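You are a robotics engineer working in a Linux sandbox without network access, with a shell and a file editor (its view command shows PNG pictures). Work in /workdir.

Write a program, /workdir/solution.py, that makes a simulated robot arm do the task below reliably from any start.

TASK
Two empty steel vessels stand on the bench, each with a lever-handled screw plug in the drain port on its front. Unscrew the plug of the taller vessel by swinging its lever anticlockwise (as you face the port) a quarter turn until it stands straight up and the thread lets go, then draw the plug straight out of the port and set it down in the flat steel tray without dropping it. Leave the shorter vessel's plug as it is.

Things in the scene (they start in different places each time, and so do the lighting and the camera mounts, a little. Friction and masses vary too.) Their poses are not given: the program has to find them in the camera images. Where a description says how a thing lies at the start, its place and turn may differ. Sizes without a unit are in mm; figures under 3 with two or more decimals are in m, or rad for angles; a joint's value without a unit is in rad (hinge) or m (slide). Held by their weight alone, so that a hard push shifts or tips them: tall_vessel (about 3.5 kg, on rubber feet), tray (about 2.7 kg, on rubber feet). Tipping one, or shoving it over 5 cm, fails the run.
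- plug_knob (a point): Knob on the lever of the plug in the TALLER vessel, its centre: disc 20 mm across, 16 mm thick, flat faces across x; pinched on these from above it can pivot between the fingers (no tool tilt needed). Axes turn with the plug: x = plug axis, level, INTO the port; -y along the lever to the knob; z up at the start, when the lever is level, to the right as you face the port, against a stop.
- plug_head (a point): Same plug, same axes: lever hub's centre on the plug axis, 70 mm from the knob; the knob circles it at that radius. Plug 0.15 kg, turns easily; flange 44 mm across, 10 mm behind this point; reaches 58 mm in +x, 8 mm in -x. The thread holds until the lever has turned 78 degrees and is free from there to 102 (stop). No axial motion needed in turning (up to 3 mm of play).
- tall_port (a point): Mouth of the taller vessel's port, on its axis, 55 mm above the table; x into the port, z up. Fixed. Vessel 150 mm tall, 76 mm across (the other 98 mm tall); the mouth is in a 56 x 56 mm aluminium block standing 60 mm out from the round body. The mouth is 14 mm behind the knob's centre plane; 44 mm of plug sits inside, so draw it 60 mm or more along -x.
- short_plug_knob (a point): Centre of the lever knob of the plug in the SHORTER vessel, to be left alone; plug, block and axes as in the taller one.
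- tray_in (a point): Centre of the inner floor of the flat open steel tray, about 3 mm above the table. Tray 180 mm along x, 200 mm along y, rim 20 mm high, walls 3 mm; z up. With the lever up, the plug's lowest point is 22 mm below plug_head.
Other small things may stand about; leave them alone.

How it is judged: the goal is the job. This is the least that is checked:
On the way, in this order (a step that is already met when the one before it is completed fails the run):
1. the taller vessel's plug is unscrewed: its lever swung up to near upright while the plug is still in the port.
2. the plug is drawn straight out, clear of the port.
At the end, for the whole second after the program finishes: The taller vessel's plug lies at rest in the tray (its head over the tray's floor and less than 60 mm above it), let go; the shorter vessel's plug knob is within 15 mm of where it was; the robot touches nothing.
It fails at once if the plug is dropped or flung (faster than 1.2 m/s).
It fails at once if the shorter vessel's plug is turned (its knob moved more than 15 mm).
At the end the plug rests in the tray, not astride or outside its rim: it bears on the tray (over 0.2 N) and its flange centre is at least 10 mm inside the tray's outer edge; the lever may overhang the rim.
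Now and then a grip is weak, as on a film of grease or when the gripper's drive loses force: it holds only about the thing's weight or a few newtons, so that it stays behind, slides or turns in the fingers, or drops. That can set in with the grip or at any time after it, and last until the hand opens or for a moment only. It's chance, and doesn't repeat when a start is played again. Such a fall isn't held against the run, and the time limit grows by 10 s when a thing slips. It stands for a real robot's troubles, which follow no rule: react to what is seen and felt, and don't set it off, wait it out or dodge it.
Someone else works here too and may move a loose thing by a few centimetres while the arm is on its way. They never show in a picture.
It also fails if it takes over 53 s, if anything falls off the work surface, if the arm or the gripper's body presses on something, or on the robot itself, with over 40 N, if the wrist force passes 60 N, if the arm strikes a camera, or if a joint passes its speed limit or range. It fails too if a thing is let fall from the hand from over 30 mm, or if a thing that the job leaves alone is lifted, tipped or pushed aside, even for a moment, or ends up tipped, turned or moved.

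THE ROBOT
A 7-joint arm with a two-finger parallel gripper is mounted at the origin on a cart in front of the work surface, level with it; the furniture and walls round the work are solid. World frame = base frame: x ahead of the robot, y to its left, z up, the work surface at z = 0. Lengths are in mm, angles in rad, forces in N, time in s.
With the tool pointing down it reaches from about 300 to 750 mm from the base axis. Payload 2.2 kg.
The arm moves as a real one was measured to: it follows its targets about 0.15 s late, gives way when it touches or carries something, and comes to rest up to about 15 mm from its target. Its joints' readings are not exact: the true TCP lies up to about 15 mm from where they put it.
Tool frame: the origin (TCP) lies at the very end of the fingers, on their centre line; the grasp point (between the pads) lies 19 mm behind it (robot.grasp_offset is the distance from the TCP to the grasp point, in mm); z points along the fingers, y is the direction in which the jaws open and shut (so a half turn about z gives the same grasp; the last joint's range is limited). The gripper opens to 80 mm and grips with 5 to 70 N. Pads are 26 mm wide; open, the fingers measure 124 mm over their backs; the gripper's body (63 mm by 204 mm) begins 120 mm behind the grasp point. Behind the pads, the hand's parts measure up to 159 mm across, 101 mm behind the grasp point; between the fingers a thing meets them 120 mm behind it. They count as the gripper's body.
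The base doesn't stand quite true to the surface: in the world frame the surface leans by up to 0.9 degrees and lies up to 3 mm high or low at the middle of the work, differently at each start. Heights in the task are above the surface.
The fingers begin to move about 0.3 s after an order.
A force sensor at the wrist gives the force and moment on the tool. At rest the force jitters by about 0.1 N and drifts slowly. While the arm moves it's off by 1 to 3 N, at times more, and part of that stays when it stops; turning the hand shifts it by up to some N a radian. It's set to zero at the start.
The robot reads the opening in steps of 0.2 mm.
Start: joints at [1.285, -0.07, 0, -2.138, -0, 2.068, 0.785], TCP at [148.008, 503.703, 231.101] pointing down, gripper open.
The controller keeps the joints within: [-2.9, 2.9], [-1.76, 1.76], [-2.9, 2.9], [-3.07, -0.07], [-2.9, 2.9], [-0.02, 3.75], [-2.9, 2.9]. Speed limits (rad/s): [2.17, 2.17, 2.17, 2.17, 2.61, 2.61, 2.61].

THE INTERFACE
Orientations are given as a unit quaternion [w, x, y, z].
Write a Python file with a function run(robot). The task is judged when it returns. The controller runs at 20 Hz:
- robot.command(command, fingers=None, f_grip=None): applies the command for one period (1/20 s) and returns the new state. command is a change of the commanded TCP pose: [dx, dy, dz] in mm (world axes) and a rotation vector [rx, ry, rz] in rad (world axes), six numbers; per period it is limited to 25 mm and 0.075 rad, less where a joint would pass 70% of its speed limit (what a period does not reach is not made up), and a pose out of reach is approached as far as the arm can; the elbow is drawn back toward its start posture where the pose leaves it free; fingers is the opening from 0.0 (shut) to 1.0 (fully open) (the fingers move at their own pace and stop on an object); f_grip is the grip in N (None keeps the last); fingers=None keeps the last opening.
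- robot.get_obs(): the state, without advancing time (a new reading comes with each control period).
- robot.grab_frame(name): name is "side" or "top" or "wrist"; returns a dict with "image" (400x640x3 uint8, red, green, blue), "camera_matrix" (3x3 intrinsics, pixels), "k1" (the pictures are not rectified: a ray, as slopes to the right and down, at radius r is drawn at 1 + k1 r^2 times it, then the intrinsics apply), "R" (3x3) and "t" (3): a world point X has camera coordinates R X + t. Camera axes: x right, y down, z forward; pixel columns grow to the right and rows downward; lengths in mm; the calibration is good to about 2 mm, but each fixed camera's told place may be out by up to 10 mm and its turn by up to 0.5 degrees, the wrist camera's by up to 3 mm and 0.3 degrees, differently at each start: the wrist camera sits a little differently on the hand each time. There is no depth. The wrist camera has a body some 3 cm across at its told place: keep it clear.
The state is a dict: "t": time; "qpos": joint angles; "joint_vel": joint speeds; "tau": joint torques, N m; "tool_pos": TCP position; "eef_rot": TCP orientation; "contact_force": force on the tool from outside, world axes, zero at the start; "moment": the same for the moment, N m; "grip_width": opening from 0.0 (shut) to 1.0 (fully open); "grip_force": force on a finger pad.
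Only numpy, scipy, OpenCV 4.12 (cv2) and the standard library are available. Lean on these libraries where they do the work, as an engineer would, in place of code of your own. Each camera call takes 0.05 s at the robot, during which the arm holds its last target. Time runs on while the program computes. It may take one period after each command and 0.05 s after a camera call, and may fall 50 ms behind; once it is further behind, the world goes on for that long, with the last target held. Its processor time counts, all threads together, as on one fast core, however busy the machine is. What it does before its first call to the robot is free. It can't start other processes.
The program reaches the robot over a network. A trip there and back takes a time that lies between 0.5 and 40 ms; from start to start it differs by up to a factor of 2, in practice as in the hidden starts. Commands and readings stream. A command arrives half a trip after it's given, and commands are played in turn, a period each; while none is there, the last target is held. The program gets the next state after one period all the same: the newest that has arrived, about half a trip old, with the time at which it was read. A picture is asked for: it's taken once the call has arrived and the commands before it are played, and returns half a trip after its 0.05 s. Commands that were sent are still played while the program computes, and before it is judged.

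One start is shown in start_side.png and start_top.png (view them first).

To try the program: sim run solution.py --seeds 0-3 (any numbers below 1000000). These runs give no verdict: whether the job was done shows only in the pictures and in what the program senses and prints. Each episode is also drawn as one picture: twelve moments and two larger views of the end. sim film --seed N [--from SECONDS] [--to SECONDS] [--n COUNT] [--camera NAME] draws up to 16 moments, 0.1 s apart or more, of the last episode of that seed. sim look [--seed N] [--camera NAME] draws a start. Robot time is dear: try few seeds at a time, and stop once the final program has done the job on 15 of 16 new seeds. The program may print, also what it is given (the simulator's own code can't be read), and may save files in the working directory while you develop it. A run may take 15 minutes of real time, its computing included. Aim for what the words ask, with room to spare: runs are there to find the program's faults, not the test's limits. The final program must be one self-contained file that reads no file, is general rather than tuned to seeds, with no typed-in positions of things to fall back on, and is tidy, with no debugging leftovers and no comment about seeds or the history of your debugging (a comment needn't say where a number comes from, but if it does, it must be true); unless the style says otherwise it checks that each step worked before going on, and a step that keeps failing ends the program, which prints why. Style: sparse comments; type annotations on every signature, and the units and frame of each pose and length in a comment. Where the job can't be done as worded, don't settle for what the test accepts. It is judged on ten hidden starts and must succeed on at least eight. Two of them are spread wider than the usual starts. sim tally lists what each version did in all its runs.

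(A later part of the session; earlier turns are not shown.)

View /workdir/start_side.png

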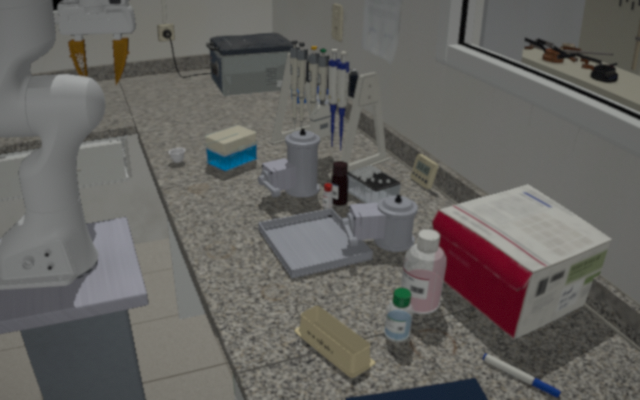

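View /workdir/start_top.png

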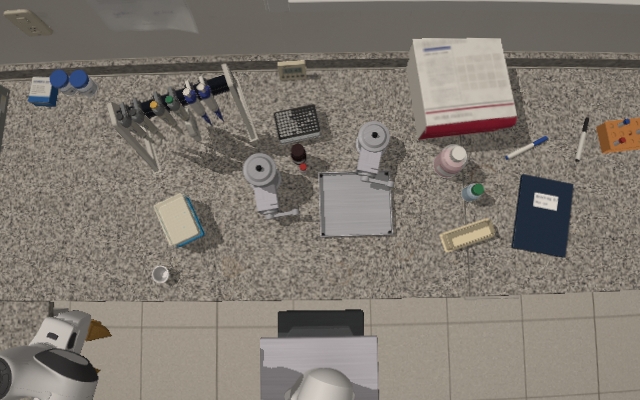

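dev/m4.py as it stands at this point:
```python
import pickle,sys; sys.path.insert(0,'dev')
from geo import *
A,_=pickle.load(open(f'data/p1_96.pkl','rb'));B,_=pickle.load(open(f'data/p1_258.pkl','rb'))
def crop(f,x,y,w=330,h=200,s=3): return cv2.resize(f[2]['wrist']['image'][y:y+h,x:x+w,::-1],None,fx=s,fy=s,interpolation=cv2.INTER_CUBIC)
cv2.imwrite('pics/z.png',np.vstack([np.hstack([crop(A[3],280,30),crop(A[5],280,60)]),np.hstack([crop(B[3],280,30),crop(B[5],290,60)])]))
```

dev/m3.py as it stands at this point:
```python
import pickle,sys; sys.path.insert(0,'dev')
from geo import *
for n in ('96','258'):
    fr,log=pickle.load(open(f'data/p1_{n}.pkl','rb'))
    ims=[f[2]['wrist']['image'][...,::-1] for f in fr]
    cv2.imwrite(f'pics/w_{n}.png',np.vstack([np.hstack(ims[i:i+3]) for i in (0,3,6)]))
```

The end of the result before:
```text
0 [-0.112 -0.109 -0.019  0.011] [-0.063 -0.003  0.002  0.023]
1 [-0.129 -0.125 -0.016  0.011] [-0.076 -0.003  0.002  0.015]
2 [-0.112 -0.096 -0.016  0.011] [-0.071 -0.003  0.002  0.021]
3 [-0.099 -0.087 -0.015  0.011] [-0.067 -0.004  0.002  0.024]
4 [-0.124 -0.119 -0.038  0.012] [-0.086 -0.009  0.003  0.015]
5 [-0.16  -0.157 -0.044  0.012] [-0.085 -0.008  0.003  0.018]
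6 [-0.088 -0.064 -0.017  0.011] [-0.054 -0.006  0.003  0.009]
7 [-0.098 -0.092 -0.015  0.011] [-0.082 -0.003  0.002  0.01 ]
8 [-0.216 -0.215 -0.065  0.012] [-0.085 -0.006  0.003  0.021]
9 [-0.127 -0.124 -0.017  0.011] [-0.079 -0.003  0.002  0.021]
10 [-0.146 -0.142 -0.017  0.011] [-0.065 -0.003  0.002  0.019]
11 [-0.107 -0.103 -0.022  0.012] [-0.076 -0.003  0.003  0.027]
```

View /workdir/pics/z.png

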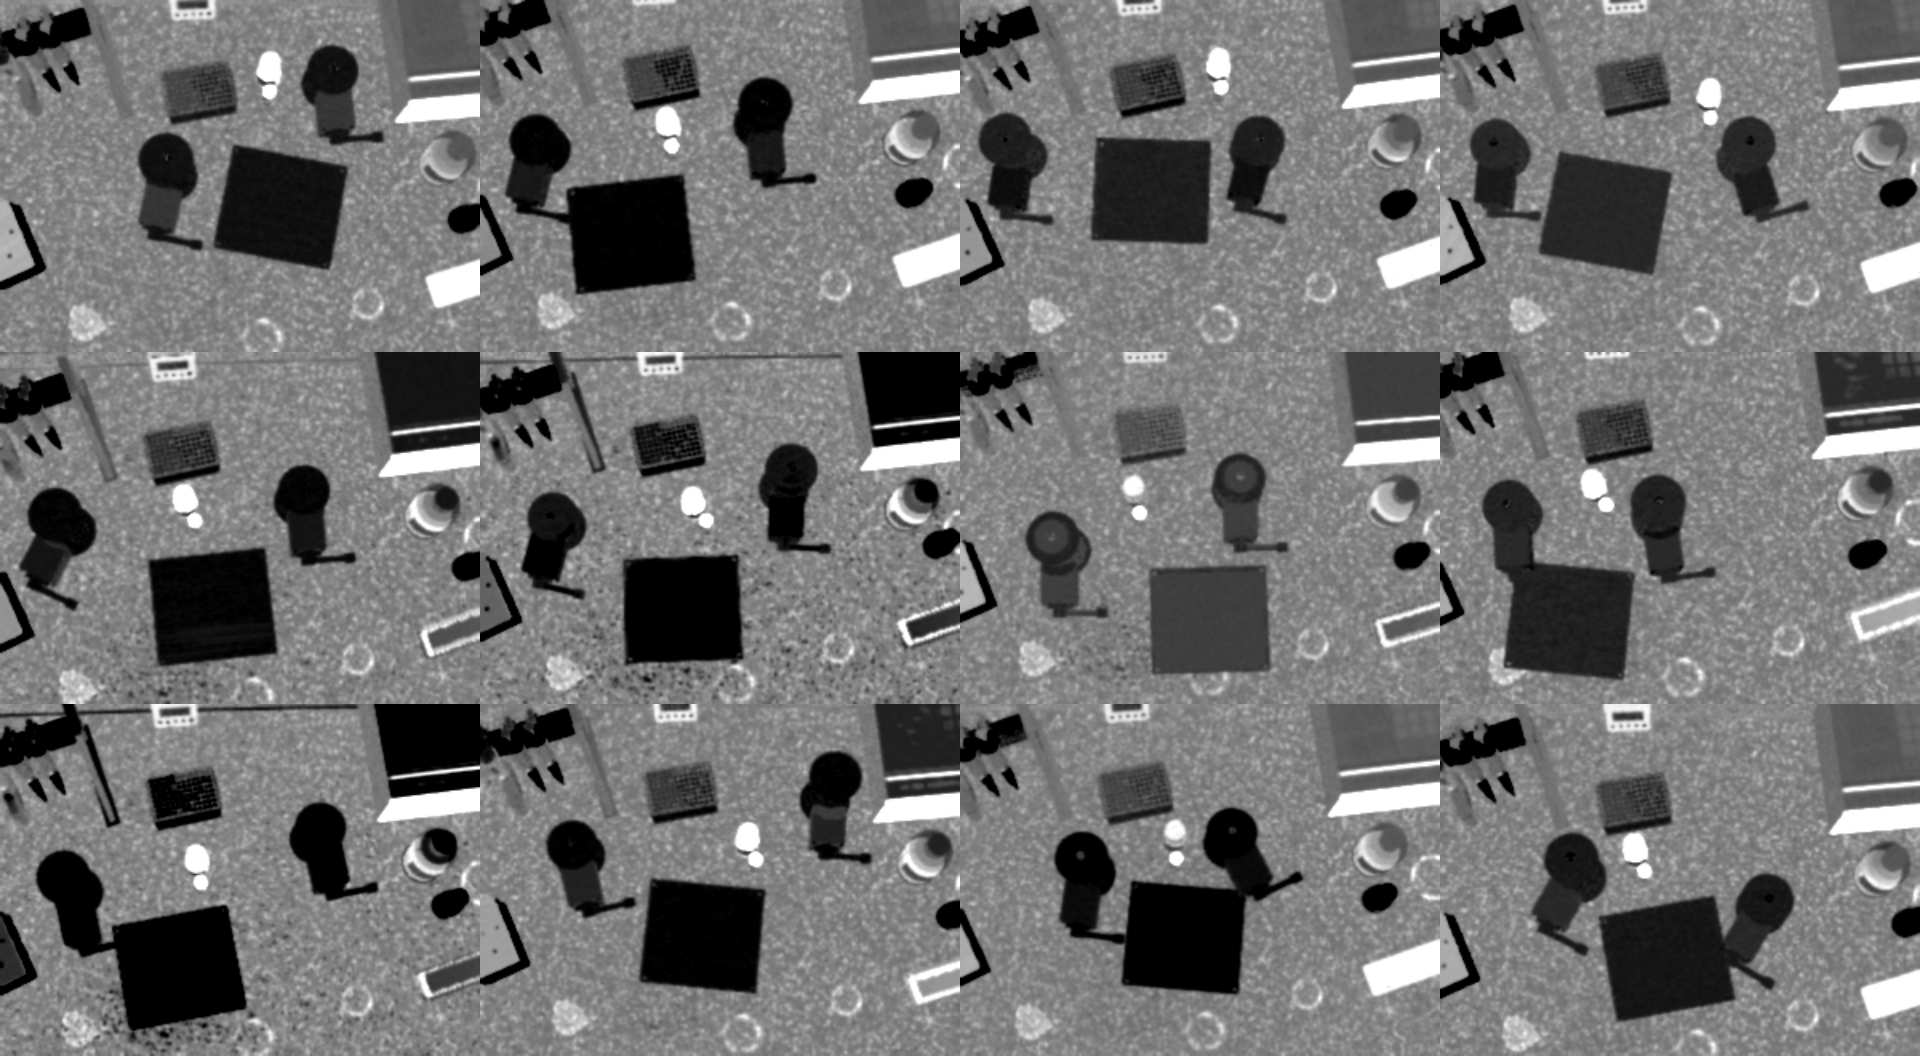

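```bash
cd /workdir; cat > dev/vision.py <<'E'
"""Unscrew the plug of the taller vessel and lay it in the tray.

Lengths are in mm, angles in rad, forces in N, times in s. "World" is the base frame as the
arm's readings give it. A pose is a vector [x, y, z, yaw, pitch, roll] in the world frame.
"""
from collections.abc import Callable, Sequence
from dataclasses import dataclass
from functools import partial
from itertools import product
from typing import Any

import cv2
import numpy as np
from numpy.lib.stride_tricks import sliding_window_view
from scipy.optimize import least_squares
from scipy.spatial.transform import Rotation

Array = np.ndarray
Model = Callable[[Array], list[Array]]  # parameters -> corners of convex parts, mm, world

cv2.setNumThreads(1)


# ---------------------------------------------------------------- shapes

def box(x: Sequence[float], y: Sequence[float], z: Sequence[float]) -> Array:
    """Corners of a box with the given extents (mm, the thing's own frame)."""
    return np.array(list(product(x, y, z)), float)


def cylinder(axis: int, ends: Sequence[float], radius: float,
             centre: Sequence[float] = (0, 0), sides: int = 20) -> Array:
    """Corners of a cylinder along a coordinate axis (mm, the thing's own frame)."""
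    turn = np.linspace(0, 2 * np.pi, sides, endpoint=False)
    ring = np.c_[np.cos(turn), np.sin(turn)] * radius + centre
    return np.vstack([np.insert(ring, axis, end, axis=1) for end in ends])


# Vessel frame, mm: origin on the table below the port's mouth, x into the port, z up.
TALL, SHORT = 150.0, 98.0
PORT_Z, BODY_X, LID_RADIUS = 55.0, 98.0, 43.0
SEATED_X = -14.0  # plug head when the plug is fully in
VESSEL_PARTS = {height: [box((0, 75), (-28, 28), (27, 83)),
                         cylinder(2, (0, height - 5), 38, (BODY_X, 0), 40),
                         cylinder(2, (0, 6), 43, (BODY_X, 0), 40),
                         cylinder(2, (height - 6, height), LID_RADIUS, (BODY_X, 0), 40)]
                for height in (TALL, SHORT)}

# Plug frame, mm: origin at the head, x along the stem, -y along the lever.
LEVER, FLANGE_RADIUS, FLANGE_X, KNOB_RADIUS = 70.0, 22.0, 10.0, 10.0
PLUG_PARTS = [cylinder(0, (-8, 8), 11),
              cylinder(0, (7, 13), FLANGE_RADIUS),
              box((-5, 5), (-LEVER, 0), (-5, 5)),
              cylinder(0, (-8, 8), KNOB_RADIUS, (-LEVER, 0)),
              cylinder(0, (13, 58), 12)]

# Tray frame, mm: origin on the table below the tray's centre, z up.
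TRAY_HALF, TRAY_FLOOR, TRAY_RIM = np.array([90.0, 100.0]), 3.0, 20.0
TRAY_PARTS = [box((-90, 90), (-100, 100), (0, TRAY_RIM))]


def axes(pose: Array) -> Array:
    """Rotation matrix (own frame to world) of a pose."""
    return Rotation.from_euler("ZYX", pose[3:6]).as_matrix()


def placed(parts: list[Array], pose: Array) -> list[Array]:
    """Parts (mm, own frame) put at a pose (mm, world)."""
    rotation = axes(pose).T
    return [part @ rotation + pose[:3] for part in parts]


def plug_in_port(vessel: Array) -> Array:
    """World pose of the plug from a vessel's [pose, lever angle, mm drawn out]."""
    head = vessel[:3] + axes(vessel) @ [SEATED_X - vessel[7], 0, PORT_Z]
    return np.r_[head, vessel[3:5], vessel[5] - vessel[6]]


def vessel_model(height: float, vessel: Array) -> list[Array]:
    """Parts (mm, world) of a vessel of this height (mm) with its plug."""
    return placed(VESSEL_PARTS[height], vessel) + placed(PLUG_PARTS, plug_in_port(vessel))


plug_model = partial(placed, PLUG_PARTS)
tray_model = partial(placed, TRAY_PARTS)


# ---------------------------------------------------------------- vision

def gradient(image: Array) -> Array:
    return np.dstack([cv2.Scharr(image, -1, 1, 0, scale=1 / 32),
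                      cv2.Scharr(image, -1, 0, 1, scale=1 / 32)])


def sample(image: Array, pixels: Array) -> Array:
    return cv2.remap(image, pixels.astype(np.float32), None, cv2.INTER_LINEAR)


def edge_strength(tint_slope: Array, light_slope: Array) -> Array:
    """Evidence (0 to 1) for a metal outline from the slopes along its outward normal."""
    tint, light = np.maximum(tint_slope, 0), np.abs(light_slope)
    return np.maximum(tint / (tint + 0.012), 0.6 * light / (light + 0.03))


@dataclass
class Fit:
    params: Array   # pose (mm and rad, world), then any joint values
    quality: float  # mean edge strength along the visible outline


class View:
    """A calibrated picture. The metal is bluer than the bench, in light and in shadow alike."""

    def __init__(self, frame: dict[str, Any], shift: Array = np.zeros(3)) -> None:
        """shift corrects the camera's place (mm, camera frame)."""
        self.rotation, self.offset = frame["R"], frame["t"] + shift
        self.centre = -self.rotation.T @ self.offset  # mm, world
        self.matrix, self.k1 = frame["camera_matrix"], frame["k1"]
        log = cv2.LUT(frame["image"], np.log(np.arange(256, dtype=np.float32) + 3))
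        tint = log[..., 0] - log[..., 2]
        tint -= np.median(tint[::4, ::4])
        self.orange = (tint > 0.5).astype(np.uint8)
        self.usable = 1 - cv2.dilate(self.orange, np.ones((7, 7))).astype(np.float32)
        self.tint = cv2.GaussianBlur(np.clip(tint, -0.25, 0.02), (0, 0), 0.8)
        self.light = cv2.GaussianBlur(log[..., 1], (0, 0), 0.7)
        self.metal = np.clip(cv2.dilate(self.tint, np.ones((3, 3))) / -0.02 - 1, 0, 1)
        self.slopes = np.dstack([gradient(self.tint), gradient(self.light) * self.metal[..., None]])

    def project(self, points: Array) -> Array:
        """Pixels of points (mm, world)."""
        camera = points @ self.rotation.T + self.offset
        slope = np.clip(camera[..., :2] / np.maximum(camera[..., 2:], 1), -1.5, 1.5)
        slope *= 1 + self.k1 * (slope[..., :1] ** 2 + slope[..., 1:] ** 2)
        return slope * self.matrix[0, 0] + self.matrix[:2, 2]

    def on_plane(self, pixels: Array, z: float) -> Array:
        """Points (mm, world) at height z that are seen at these pixels."""
        slope = cv2.undistortPoints(np.array(pixels, float).reshape(-1, 1, 2), self.matrix,
                                    np.array([self.k1, 0, 0, 0]))[:, 0]
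        rays = np.c_[slope, np.ones(len(slope))] @ self.rotation
        return self.centre + rays * ((z - self.centre[2]) / rays[:, 2:])

    def outline(self, parts: list[Array], spacing: float) -> tuple[Array, Array, Array]:
        """Silhouette points, spacing pixels apart: their pixels, their outward normals, and
        for each the two corners that it lies between and how far along."""
        corners = self.project(np.vstack(parts))
        covered = np.zeros(self.tint.shape, np.uint8)
        links, first = [], 0
        for part in parts:
            hull = first + cv2.convexHull(corners[first:first + len(part)].astype(np.float32),
                                          returnPoints=False)[:, 0]
            first += len(part)
            cv2.fillConvexPoly(covered, (corners[hull] * 16).astype(np.int32), 1, shift=4)
            ring = np.append(hull, hull[0])
            run = np.r_[0, np.cumsum(np.hypot(*np.diff(corners[ring], axis=0).T))]
            along = np.interp(np.arange(0, run[-1], spacing), run, np.arange(len(ring)))
            side = along.astype(int)
            links.append(np.c_[ring[side], ring[side + 1], along - side])
        links = np.vstack(links)
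        ends = corners[links[:, :2].astype(int)]
        step = ends[:, 1] - ends[:, 0]
        pixels = ends[:, 0] + step * links[:, 2:]
        normals = step[:, ::-1] * [1, -1] / (np.hypot(*step.T)[:, None] + 1e-9)
        free = sample(covered, (pixels + 2 * normals)[None])[0] == 0
        return pixels[free], normals[free], links[free]

    def edge_profiles(self, pixels: Array, normals: Array, offsets: Array) -> Array:
        """Edge strength at offsets (pixels) along the normal of each outline point."""
        across = pixels[:, None] + offsets[:, None] * normals[:, None]
        tangents = (normals[:, ::-1] * [1, -1])[:, None]
        slopes = sum(sample(self.slopes, across + k * tangents) for k in (-1.5, 0, 1.5)) / 3
        along = slopes[..., 0::2] * normals[:, :1, None] + slopes[..., 1::2] * normals[:, 1:, None]
        return edge_strength(along[..., 0], along[..., 1]) * sample(self.usable, across)

    def visible_outline(self, parts: list[Array]) -> tuple[Array, Array, Array]:
        pixels, normals, links = self.outline(parts, 3.0)
        seen = sample(self.usable, pixels[None])[0] > 0.99
        return pixels[seen], normals[seen], links[seen]

    def quality(self, parts: list[Array]) -> float:
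        pixels, normals, _ = self.visible_outline(parts)
        if len(pixels) < 20:
            return 0.0
        return float(self.edge_profiles(pixels, normals, np.array([-0.5, 0.5])).max(1).mean())

    def refine(self, model: Model, start: Array, spread: Sequence[float],
               reaches: Sequence[float] = (8, 5, 3, 2)) -> Fit:
        """Pull the model's outline onto the edges within reaches (pixels). spread is each
        parameter's uncertainty (mm or rad); zero fixes it."""
        basis = np.diag(spread)[np.flatnonzero(spread)]
        change = np.zeros(len(basis))
        for reach in reaches:
            params = start + change @ basis
            parts = model(params)
            pixels, normals, links = self.visible_outline(parts)
            if len(pixels) < 20:
                break
            offsets = np.arange(-reach, reach + 0.1, 0.25)
            profiles = self.edge_profiles(pixels, normals, offsets)
            peak = (profiles * (1 - 0.2 * (offsets / reach) ** 2)).argmax(1)
            weights = profiles[np.arange(len(peak)), peak] ** 2
            base = self.project(np.vstack(parts))
            moves = np.array([self.project(np.vstack(model(params + 0.01 * row))) - base
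                              for row in basis]) / 0.01
            a, b, share = links[:, 0].astype(int), links[:, 1].astype(int), links[:, 2:]
            slopes = ((moves[:, a] * (1 - share) + moves[:, b] * share) * normals).sum(2).T
            system = np.vstack([slopes * weights[:, None], np.eye(len(basis))])
            wanted = np.r_[(offsets[peak] + slopes @ change) * weights, np.zeros(len(basis))]
            change = least_squares(lambda x: system @ x - wanted, change, lambda x: system,
                                   loss="soft_l1", f_scale=0.06 * reach, max_nfev=8).x
        params = start + change @ basis
        return Fit(params, self.quality(model(params)))

    def search(self, model: Model, starts: list[Array], z: float, radius: float,
               cell: float) -> list[Fit]:
        """Slide each start's outline over the plane at height z, up to radius either way in
        steps of cell (mm, world). Returns each start's best place, the best one first."""
        outlines = []
        for start in starts:
            pixels, normals, _ = self.outline(model(start), 5.0)
            points = self.on_plane(pixels, z)[:, :2]
            outward = self.on_plane(pixels + normals, z)[:, :2] - points
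            outlines.append((points, np.arctan2(outward[:, 1], outward[:, 0])))
        every = np.vstack([points for points, _ in outlines])
        steps = int(radius / cell)
        low, high = every.min(0) - (steps + 1) * cell, every.max(0) + (steps + 2) * cell
        x, y = np.meshgrid(*(np.arange(a, b, cell) for a, b in zip(low, high)))
        pixels = self.project(np.dstack([x, y, np.full_like(x, z)]))
        blur = 0.4 * cell * self.matrix[0, 0] / (self.centre[2] - z)
        tint, light = (gradient(sample(cv2.GaussianBlur(image, (0, 0), blur), pixels))
                       for image in (self.tint, self.light))
        light *= sample(self.metal, pixels)[..., None]
        usable = cv2.erode(sample(self.usable, pixels), np.ones((3, 3)))
        turns = np.arange(16) * np.pi / 8
        strength = np.array([edge_strength(tint @ n, light @ n) for n in
                             np.c_[np.cos(turns), np.sin(turns)].astype(np.float32)])
        strength = (strength - 0.7 * np.maximum(np.roll(strength, 4, 0), np.roll(strength, -4, 0))) * usable
        windows = sliding_window_view(strength, (2 * steps + 1,) * 2, axis=(1, 2))
        found = []
        for start, (points, outward) in zip(starts, outlines):
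            column, row = np.rint((points - low) / cell).astype(int).T - steps
            score = windows[np.rint(outward * 8 / np.pi).astype(int) % 16, row, column].mean(0)
            _, best, _, where = cv2.minMaxLoc(score)
            params = start.copy()
            params[:2] += (np.array(where) - steps) * cell
            found.append(Fit(params, best))
        return sorted(found, key=lambda fit: -fit.quality)

    def locate(self, model: Model, starts: list[Array], z: float, radius: float, cell: float,
               spread: Sequence[float], tries: int = 2) -> Fit:
        """Search, then refine the best few places."""
        rough = self.search(model, starts, z, radius, cell)[:tries]
        return max((self.refine(model, fit.params, spread) for fit in rough),
                   key=lambda fit: fit.quality)


def varied(params: Array, **changes: Sequence[float]) -> list[Array]:
    """Copies of params with every combination of the changes (mm or rad) added."""
    slots = [{"yaw": 3, "roll": 5, "lever": 6, "out": 7}[name] for name in changes]
    return [params + np.bincount(slots, combination, len(params))
            for combination in product(*changes.values())]


def lid_knobs(top: View, count: int) -> Array:
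    """Pixels of the clearest dark spots that are surrounded by metal."""
    ring = np.zeros((13, 13), np.uint8)
    cv2.circle(ring, (6, 6), 5, 1, 2)
    depth = (cv2.erode(top.light, ring) - top.light) * cv2.blur(top.metal, (17, 17))
    rows, columns = np.nonzero((depth == cv2.dilate(depth, np.ones((15, 15)))) & (depth > 0.1))
    order = np.argsort(-depth[rows, columns])[:count]
    return np.c_[columns, rows][order]
E
cat > dev/tools.py <<'E'
import pickle,time,sys,cv2,numpy as np
def overlay(v,img,parts,s=3,size=(300,200),gain=1.0):
    px,n,_=v.outline(parts,2.0); c=(px.min(0)+px.max(0))/2
    x0=int(np.clip(c[0]-size[0]/2,0,640-size[0]));y0=int(np.clip(c[1]-size[1]/2,0,400-size[1]))
    im=cv2.resize(img[y0:y0+size[1],x0:x0+size[0],::-1],None,fx=s,fy=s,interpolation=cv2.INTER_CUBIC)
    for p in px: cv2.circle(im,tuple((((p-[x0,y0]+.5)*s-.5)*16).astype(int)),14,(0,0,255),-1,cv2.LINE_AA,4)
    return im
def sheet(ims,n,path='pics/z.png'):
    ims=list(ims)
    while len(ims)%n: ims.append(np.zeros_like(ims[0]))
    cv2.imwrite(path,np.vstack([np.hstack(ims[i:i+n]) for i in range(0,len(ims),n)]))
E
cat > dev/t1.py <<'E'
import sys; sys.path.insert(0,'dev')
from vision import *; from tools import *
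np.set_printoptions(suppress=True,precision=2,linewidth=160)
ims=[]
for n,hs in (('96',(TALL,SHORT)),('258',(SHORT,TALL))):
    fr,_=pickle.load(open(f'data/p1_{n}.pkl','rb'))
    top=View(fr[0][2]['top']); K=lid_knobs(top,4); print(K)
    K=sorted(K[:2],key=lambda k:k[0])
    for i,h in enumerate(hs):
        m=partial(vessel_model,h); c=top.on_plane(K[i],h+15)[0]
        st=[np.r_[c[0]-98*np.cos(a),c[1]-98*np.sin(a),0,a,0,0,0,0] for a in np.arange(-1.2,1.21,.1)]
        t=time.process_time();f=top.locate(m,st,83,9,3,[10,10,0,.2,0,0,0,0]);print('top',f.params,f.quality,time.process_time()-t)
        for j in (2+2*i,3+2*i):
            t=time.process_time();v=View(fr[j][2]['wrist']);t1=time.process_time()
            g=v.locate(m,varied(f.params,yaw=np.arange(-.3,.31,.1)),83,60,3,[20,20,10,.2,.015,.015,0,0])
            print(fr[j][0],g.params,g.quality,t1-t,time.process_time()-t1)
            ims.append(overlay(v,fr[j][2]['wrist']['image'],m(g.params),size=(330,190)))
sheet(ims,2)
E
python3 dev/t1.py
```

View /workdir/pics/z.png

```text
[[283 168]
 [388 112]
 [393 177]
 [328 164]]
top [506.74 116.9    0.    -0.23   0.     0.     0.     0.  ] 0.7141830601463779 0.14643776300000066
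high0 [505.11 111.13  -0.02  -0.19   0.     0.     0.     0.  ] 0.7006034042080168 0.6362331780000003 0.0946170749999995
low0 [505.19 112.98   0.19  -0.19   0.    -0.     0.     0.  ] 0.6328826454846189 0.6120543730000003 0.07546391699999955
top [ 668.93 -184.84    0.      0.09    0.      0.      0.      0.  ] 0.7190854736870868 0.07062272599999986
high1 [ 668.27 -191.01    0.48    0.09    0.02   -0.      0.      0.  ] 0.7355782762181812 0.07369184700000009 0.0617823039999994
low1 [ 668.44 -189.71    1.5     0.1     0.03   -0.      0.      0.  ] 0.7035582706288088 0.16103748100000015 0.06902574799999961
[[213 156]
 [358 133]
 [360 331]
 [110 105]]
top [518.76 289.36   0.    -0.24   0.     0.     0.     0.  ] 0.7315306747985264 0.07086389399999948
high0 [528.37 277.42  -1.79  -0.22   0.03  -0.     0.     0.  ] 0.7152936705549274 0.206293453999999 0.06130783200000067
low0 [529.42 278.36  -3.92  -0.24   0.01  -0.03   0.     0.  ] 0.6908271281979238 0.3024695590000004 0.06876501800000057
top [ 554.64 -113.37    0.      0.09    0.      0.      0.      0.  ] 0.7449281651809866 0.07145235800000016
high1 [ 564.31 -133.38   -3.31    0.09    0.02   -0.02    0.      0.  ] 0.7335929693309607 0.012580674000000514 0.06235755700000034
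low1 [ 565.21 -131.08   -3.31    0.1     0.02   -0.01    0.      0.  ] 0.7033701492524379 0.013565627000000191 0.068727066000001
```

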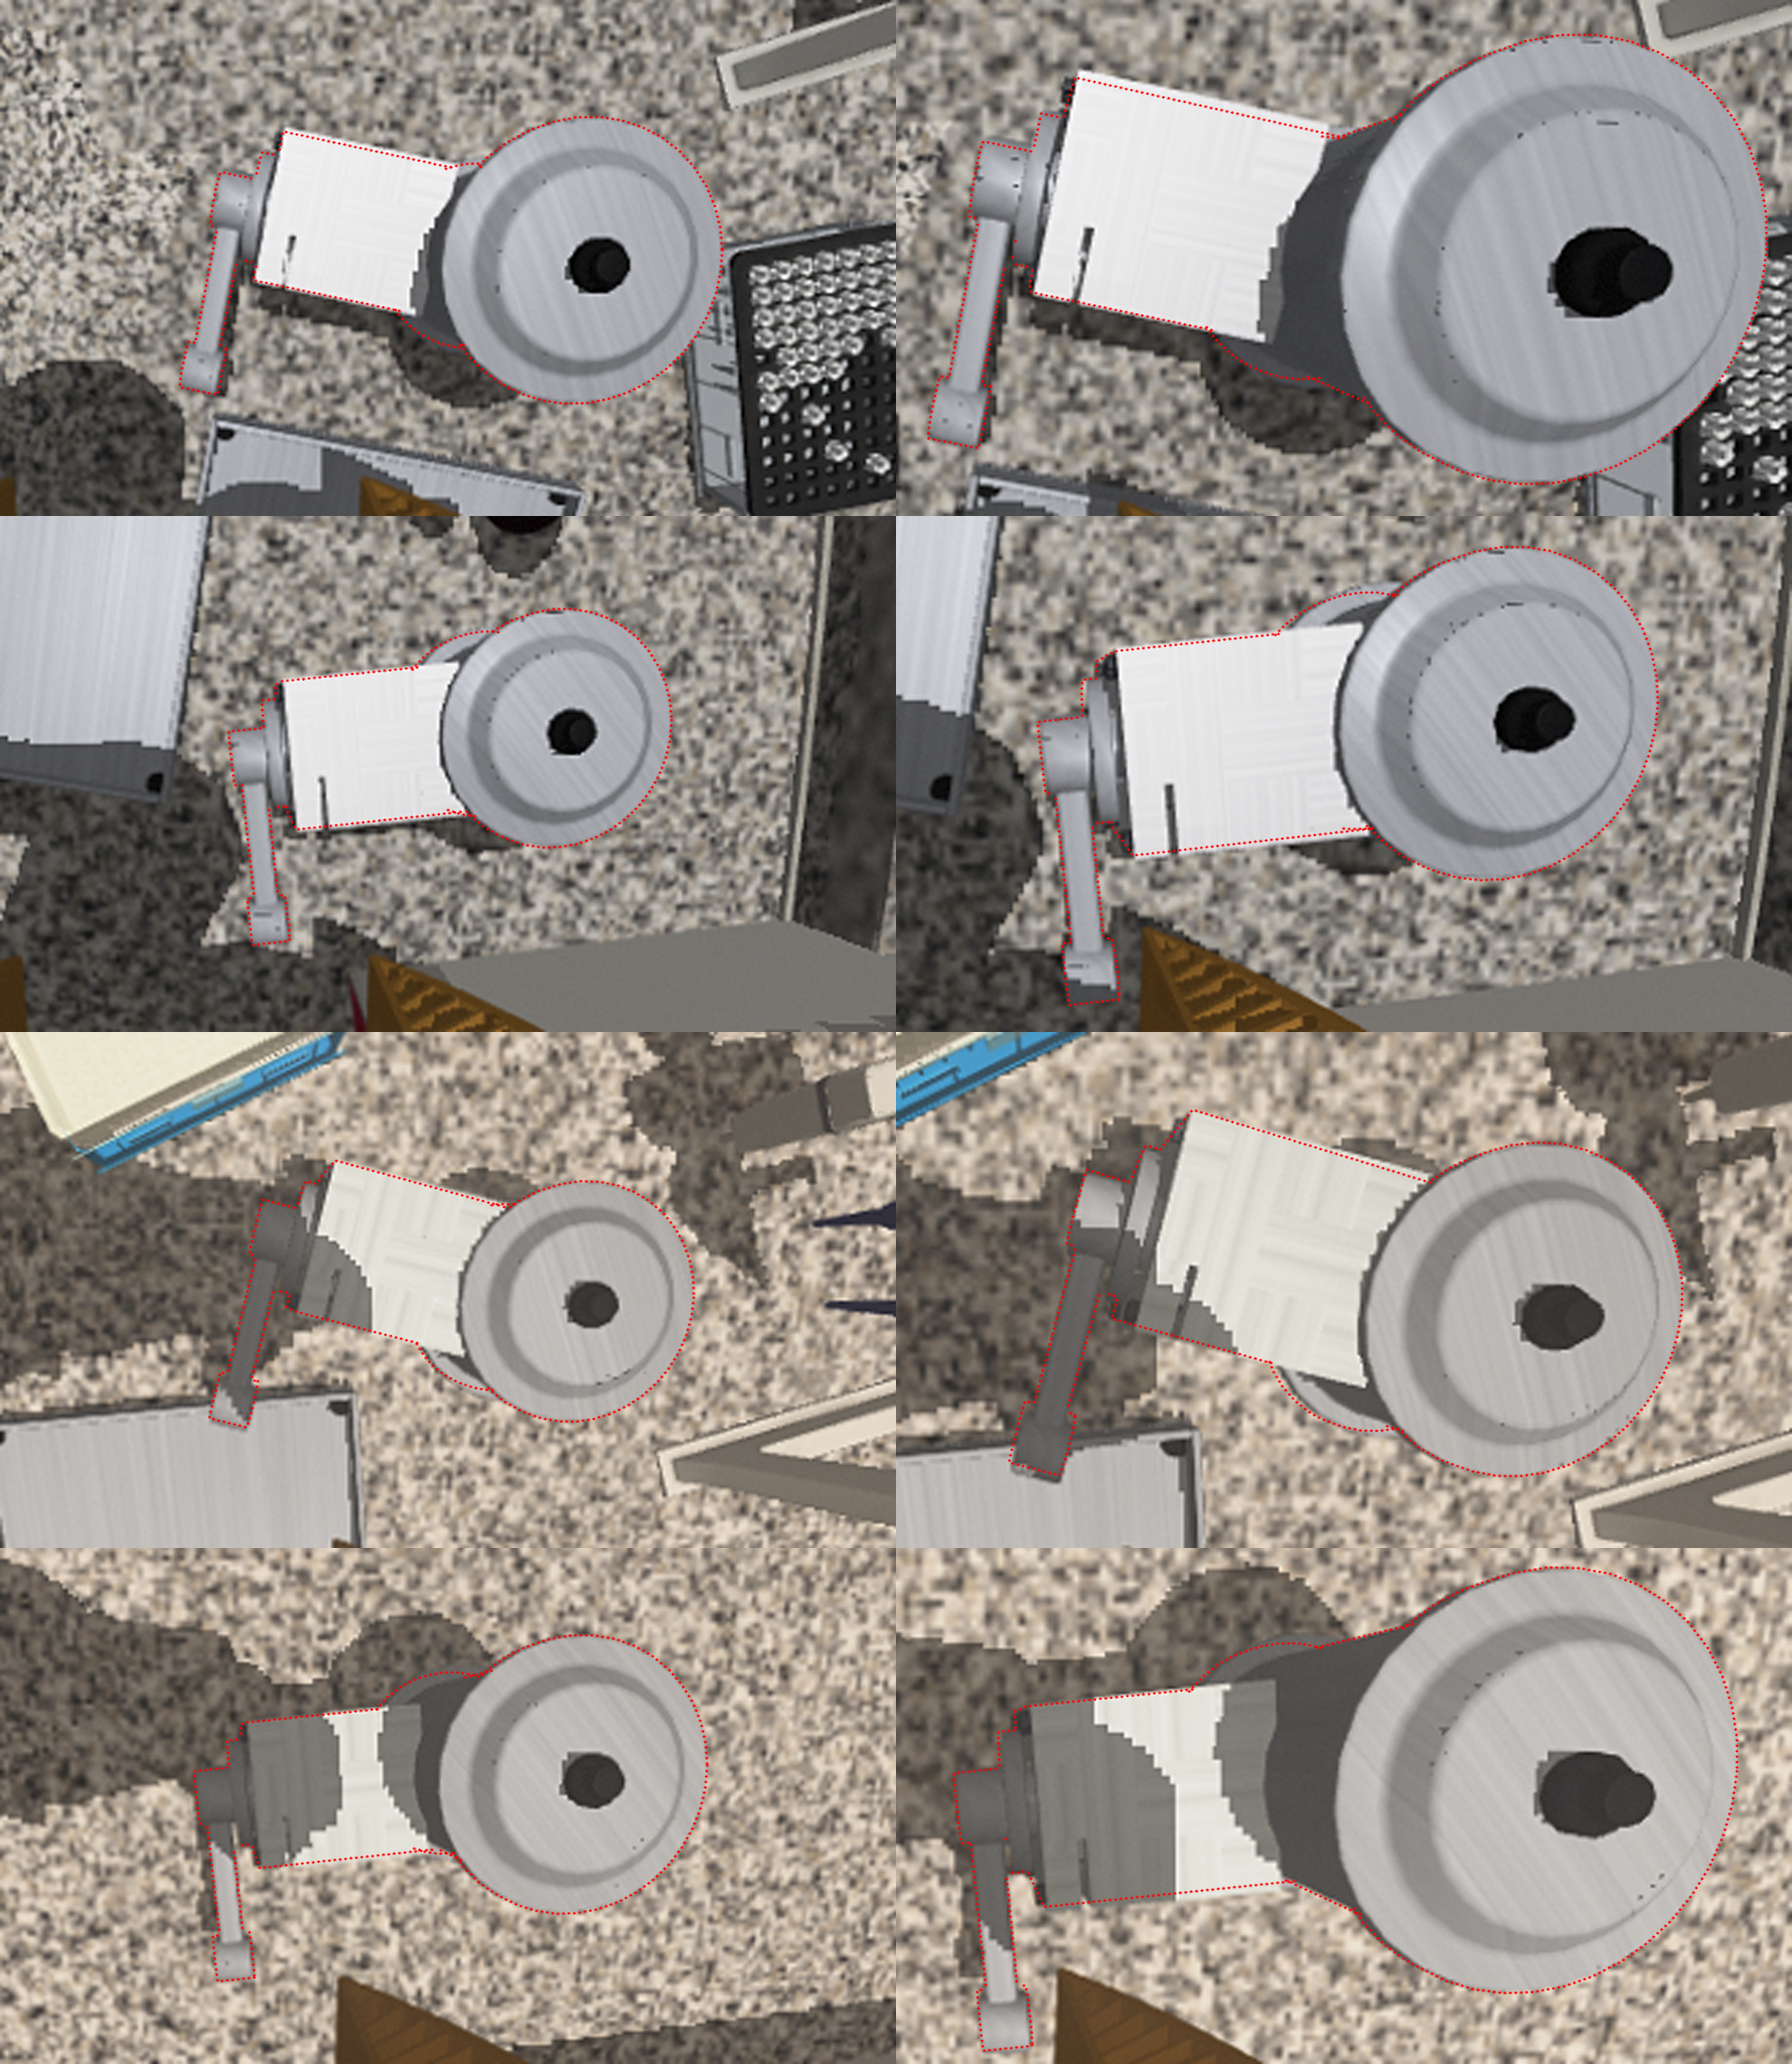

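```bash
cd /workdir; cat > dev/t2.py <<'E'
import sys; sys.path.insert(0,'dev')
from vision import *; from tools import *
np.set_printoptions(suppress=True,precision=2,linewidth=200)
def mod(h,q):
    d=q[8:]
    V=[box((0,75),(-28,28),(27,83)),cylinder(2,(0,h-5),38,(98,0),40),cylinder(2,(0,6),43+d[0],(98,0),40),cylinder(2,(h-6+d[2],h+d[2]),43+d[1],(98,0),40)]
    P=[cylinder(0,(-8,8),11+d[3]),cylinder(0,(7+d[4],13),22),box((-5-d[5],5+d[5]),(-70,0),(-5,5)),PLUG_PARTS[3]]
    return placed(V,q)+placed(P,plug_in_port(q))
R=[]
for n,hs in (('96',(TALL,SHORT)),('258',(SHORT,TALL))):
    fr,_=pickle.load(open(f'data/p1_{n}.pkl','rb'))
    top=View(fr[0][2]['top']); K=sorted(lid_knobs(top,2),key=lambda k:k[0])
    for i,h in enumerate(hs):
        m=partial(vessel_model,h); c=top.on_plane(K[i],h+15)[0]
        st=[np.r_[c[0]-98*np.cos(a),c[1]-98*np.sin(a),0,a,0,0,0,0] for a in np.arange(-1.2,1.21,.1)]
        f=top.locate(m,st,83,9,3,[10,10,0,.2,0,0,0,0])
        for j in (2+2*i,3+2*i):
            v=View(fr[j][2]['wrist'])
            g=v.locate(m,varied(f.params,yaw=np.arange(-.3,.31,.1)),83,60,3,[20,20,10,.2,.015,.015,0,0])
            g=v.refine(partial(mod,h),np.r_[g.params[:4],np.zeros(10)],[20,20,10,.2,.015,.015,0,2,3,3,3,2,2,2],(5,4,3,2,2))
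            print(h,g.params[:3],np.degrees(g.params[3:6]),g.params[7:],round(g.quality,2));R.append(g.params[7:])
    for k in (1,7,8):
        v=View(fr[k][2]['wrist']);o=fr[k][1];Rt=Rotation.from_quat(o['eef_rot'],scalar_first=True).as_matrix()
        n_,lab,st,_=cv2.connectedComponentsWithStats(v.orange)
        for l in np.argsort(-st[1:,4])[:2]+1:
            y,x=np.nonzero(lab==l); p=np.array([x[y<=y.min()+1].mean(),y.min()-.5])
            P=v.on_plane(p,o['tool_pos'][2])[0]; print('tip',p,Rt.T@(P-o['tool_pos']),o['grip_width']*80)
print(np.mean(R,0))
ims=[]
for i in range(12):
    o,fr=pickle.load(open(f'data/start{i}.pkl','rb'))
    t=time.process_time();top=View(fr['top']);im=fr['top']['image'][...,::-1].copy();im=cv2.resize(im,None,fx=2,fy=2);P=[]
    for k in lid_knobs(top,4):
        r=[]
        for h in (TALL,SHORT):
            m=partial(vessel_model,h); c=top.on_plane(k,h+15)[0]
            st=[np.r_[c[0]-98*np.cos(a),c[1]-98*np.sin(a),0,a,0,0,0,0] for a in np.arange(-1.2,1.21,.1)]
            r.append((top.locate(m,st,83,9,3,[10,10,0,.2,0,0,0,0],1),m))
        print(i,k,[round(f.quality,2) for f,m in r],r[0][0].params[:4]); f,m=max(r,key=lambda a:a[0].quality)
        if f.quality>.5:P.append(m(f.params))
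    t1=time.process_time()
    f=top.locate(tray_model,varied(np.r_[525.,0,0,0,0,0],yaw=np.arange(-1.55,1.6,.1)),20,350,5,[10,10,0,.2,0,0]);print(' tray',f,t1-t,time.process_time()-t1);P.append(tray_model(f.params))
    for p in P:
        for x in top.outline(p,2)[0]: cv2.circle(im,tuple((x*2+1).astype(int)),1,(0,0,255),-1)
    ims.append(im[160:520,400:900])
sheet(ims,4)
E
python3 dev/t2.py
```

View /workdir/pics/z.png

```text
150.0 [506.23 111.43   9.62] [-11.13  -1.92   0.25] [-1.96  1.47 -2.03 -2.03  0.22 -0.38 -0.03] 0.73
150.0 [505.94 113.82   9.8 ] [-11.    -1.8    0.38] [-2.16  1.52 -1.94 -6.94  0.06 -0.55 -0.06] 0.72
98.0 [ 668.88 -190.53    9.03] [ 5.18 -0.19 -0.2 ] [-0.84  1.25 -0.63 -7.6   0.43 -0.02  0.01] 0.75
98.0 [ 671.12 -188.86    9.44] [ 5.25 -0.67 -0.24] [  0.27   1.72  -0.34 -11.59   0.53   0.63  -0.03] 0.74
tip [227.  219.5] [ 10.63 -41.22  -0.81] 80.04074534161491
tip [359.5 218.5] [10.97 42.16  0.68] 80.04074534161491
tip [277.9 219.5] [10.45 -9.24  0.04] 15.974161490683231
tip [308.62 219.5 ] [10.42 10.08  0.25] 15.974161490683231
tip [293.5 219.5] [10.44  0.58  0.15] 0.5098136645962733
tip [396.67  33.5 ] [119.54  60.55   2.31] 0.5098136645962733
98.0 [529.3  276.51   7.18] [-12.58  -0.15   0.05] [-0.64  1.45 -0.81 -8.08  0.18  0.09 -0.03] 0.73
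98.0 [530.02 278.17   6.27] [-12.43  -0.91   0.03] [  0.21   1.81  -0.57 -10.88   0.35   0.91  -0.2 ] 0.73
150.0 [ 564.97 -132.89    5.66] [ 5.44 -0.2  -1.07] [-1.28  1.49 -1.45 -4.22  0.55  0.03 -0.11] 0.76
150.0 [ 567.42 -130.6     5.3 ] [ 5.39 -0.21 -0.84] [ 0.69  2.01 -0.46 -9.95  0.66  0.38 -0.13] 0.75
tip [222.3 219.5] [ 10.6  -44.15  -1.04] 80.04074534161491
tip [356.5 217.5] [11.49 40.26  0.83] 80.04074534161491
tip [273.42 219.5 ] [ 10.45 -12.07   0.05] 15.974161490683231
tip [303.83 218.5 ] [11.08  7.07  0.24] 15.974161490683231
tip [289.2 218.5] [11.08 -2.12  0.16] 0.5098136645962733
tip [417.33 279.5 ] [-31.26  82.16   0.28] 0.5098136645962733
[-0.71  1.59 -1.03 -7.66  0.37  0.14 -0.07]
0 [283 168] [0.71, 0.66] [506.75 116.76   0.    -0.22]
0 [388 112] [0.48, 0.72] [ 656.3  -197.97    0.      0.31]
0 [393 177] [0.33, 0.32] [ 459.64 -148.5     0.      0.05]
0 [328 164] [0.25, 0.23] [531.06 -14.65   0.    -0.33]
 tray Fit(params=array([548.42, -92.64,   0.  ,  -0.19,   0.  ,   0.  ]), quality=0.7408336278230594) 0.5023746099999995 0.07523500500000058
1 [213 156] [0.59, 0.73] [519.76 289.77   0.    -0.25]
1 [358 133] [0.74, 0.69] [ 554.63 -113.28    0.      0.09]
1 [360 331] [0.21, 0.22] [  86.93 -121.15    0.      0.37]
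1 [110 105] [0.22, 0.28] [712.47 413.2    0.     1.51]
 tray Fit(params=array([464.31, 118.76,   0.  ,   0.1 ,   0.  ,   0.  ]), quality=0.7604379032439893) 0.4442374579999999 0.05733533800000057
2 [207 156] [0.72, 0.66] [536.51 295.74   0.    -0.17]
2 [367 156] [0.59, 0.71] [ 534.05 -105.37    0.     -0.29]
2 [268 159] [0.32, 0.35] [493.18 120.61   0.    -0.11]
2 [265 217] [0.14, 0.15] [396.82 195.7    0.    -0.82]
 tray Fit(params=array([564.43,  50.6 ,   0.  ,  -0.06,   0.  ,   0.  ]), quality=0.7209266898404837) 0.41024342899999944 0.058822970000000474
3 [214 159] [0.43, 0.7] [564.22 343.66   0.    -1.13]
3 [373 158] [0.69, 0.65] [ 512.15 -174.19    0.      0.29]
3 [257 168] [0.2, 0.28] [495.86 156.8    0.    -0.19]
3 [321 180] [0.24, 0.18] [433.08  44.7    0.    -0.42]
 tray Fit(params=array([516.88,  90.89,   0.  ,  -0.2 ,   0.  ,   0.  ]), quality=0.6957255817607247) 0.39981636899999984 0.05919921100000014
4 [213 170] [0.73, 0.68] [519.96 293.39   0.    -0.5 ]
4 [370 155] [0.6, 0.74] [ 546.21 -153.24    0.      0.04]
4 [281 263] [0.2, 0.2] [302.71   3.09   0.     0.89]
4 [  0 397] [0.43, 0.37] [ 38.15 685.81   0.     1.2 ]
 tray Fit(params=array([466.15,   7.48,   0.  ,   0.07,   0.  ,   0.  ]), quality=0.7542342868226066) 0.40107256000000024 0.07736222800000014
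5 [375 142] [0.73, 0.7] [ 558.92 -148.8     0.     -0.06]
5 [224 172] [0.6, 0.75] [506.96 265.68   0.    -0.27]
5 [338 199] [0.37, 0.35] [378.7  -44.33   0.     0.16]
5 [341 259] [0.21, 0.22] [248.64 -55.15   0.     0.16]
 tray Fit(params=array([449.76,  28.71,   0.  ,   0.01,   0.  ,   0.  ]), quality=0.7635653100610357) 0.4206370389999998 0.05844370800000043
6 [355 147] [0.55, 0.67] [ 550.3  -114.03    0.      0.06]
6 [236 185] [0.66, 0.62] [433.69 187.95   0.     0.01]
6 [636   0] [0.18, 0.18] [ 970.62 -880.56    0.      0.09]
6 [129  98] [0.26, 0.32] [646.93 465.64   0.     0.13]
 tray Fit(params=array([417.55, -64.79,   0.  ,   0.06,   0.  ,   0.  ]), quality=0.6618793612286151) 0.39458034100000017 0.06448478700000049
7 [316 162] [0.69, 0.66] [496.6  -34.68   0.     0.14]
7 [222 165] [0.51, 0.64] [500.52 216.13   0.     0.02]
7 [188  91] [0.31, 0.37] [703.39 370.83   0.    -0.6 ]
7 [292 271] [0.25, 0.26] [246.57  31.81   0.    -0.05]
 tray Fit(params=array([421.85, 129.31,   0.  ,  -0.11,   0.  ,   0.  ]), quality=0.6795647480642188) 0.43401624100000014 0.06708696099999933
8 [381 145] [0.63, 0.78] [ 567.46 -202.03    0.      0.18]
8 [218 177] [0.74, 0.7] [483.77 216.08   0.     0.19]
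8 [263 270] [0.21, 0.2] [245.84  97.86   0.     0.17]
8 [319 199] [0.37, 0.27] [386.12 -22.88   0.     0.3 ]
 tray Fit(params=array([444.13,  59.71,   0.  ,   0.16,   0.  ,   0.  ]), quality=0.8151425785466573) 0.6820730319999999 0.05796484000000035
9 [236 157] [0.6, 0.73] [544.74 209.02   0.     0.23]
9 [402 113] [0.73, 0.68] [ 645.82 -197.48    0.     -0.05]
9 [289 182] [0.4, 0.41] [434.54  87.4    0.    -0.22]
9 [355 188] [0.22, 0.28] [465.39 -55.76   0.     0.02]
 tray Fit(params=array([498.71,  12.33,   0.  ,  -0.09,   0.  ,   0.  ]), quality=0.7574019787131963) 0.5802603480000013 0.06300655899999974
10 [350 149] [0.63, 0.76] [ 557.31 -150.88    0.      0.46]
10 [255 164] [0.76, 0.69] [505.28 153.74   0.    -0.19]
10 [351 248] [0.15, 0.18] [ 331.3  -175.26    0.      1.  ]
10 [290 184] [0.4, 0.38] [422.75  53.39   0.    -0.3 ]
 tray Fit(params=array([482.23, -25.16,   0.  ,  -0.12,   0.  ,   0.  ]), quality=0.7654935625955007) 0.42481708899999937 0.06798887799999953
11 [385 191] [0.56, 0.69] [ 461.96 -122.06    0.     -0.52]
11 [261 166] [0.7, 0.65] [511.58 185.39   0.    -0.49]
11 [348 193] [0.35, 0.37] [ 480.   -142.78    0.      0.86]
11 [282 205] [0.42, 0.43] [377.01  46.74   0.     0.09]
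 tray Fit(params=array([459.99,  -9.15,   0.  ,   0.2 ,   0.  ,   0.  ]), quality=0.7102126644771937) 0.547108948 0.09713352099999994
```

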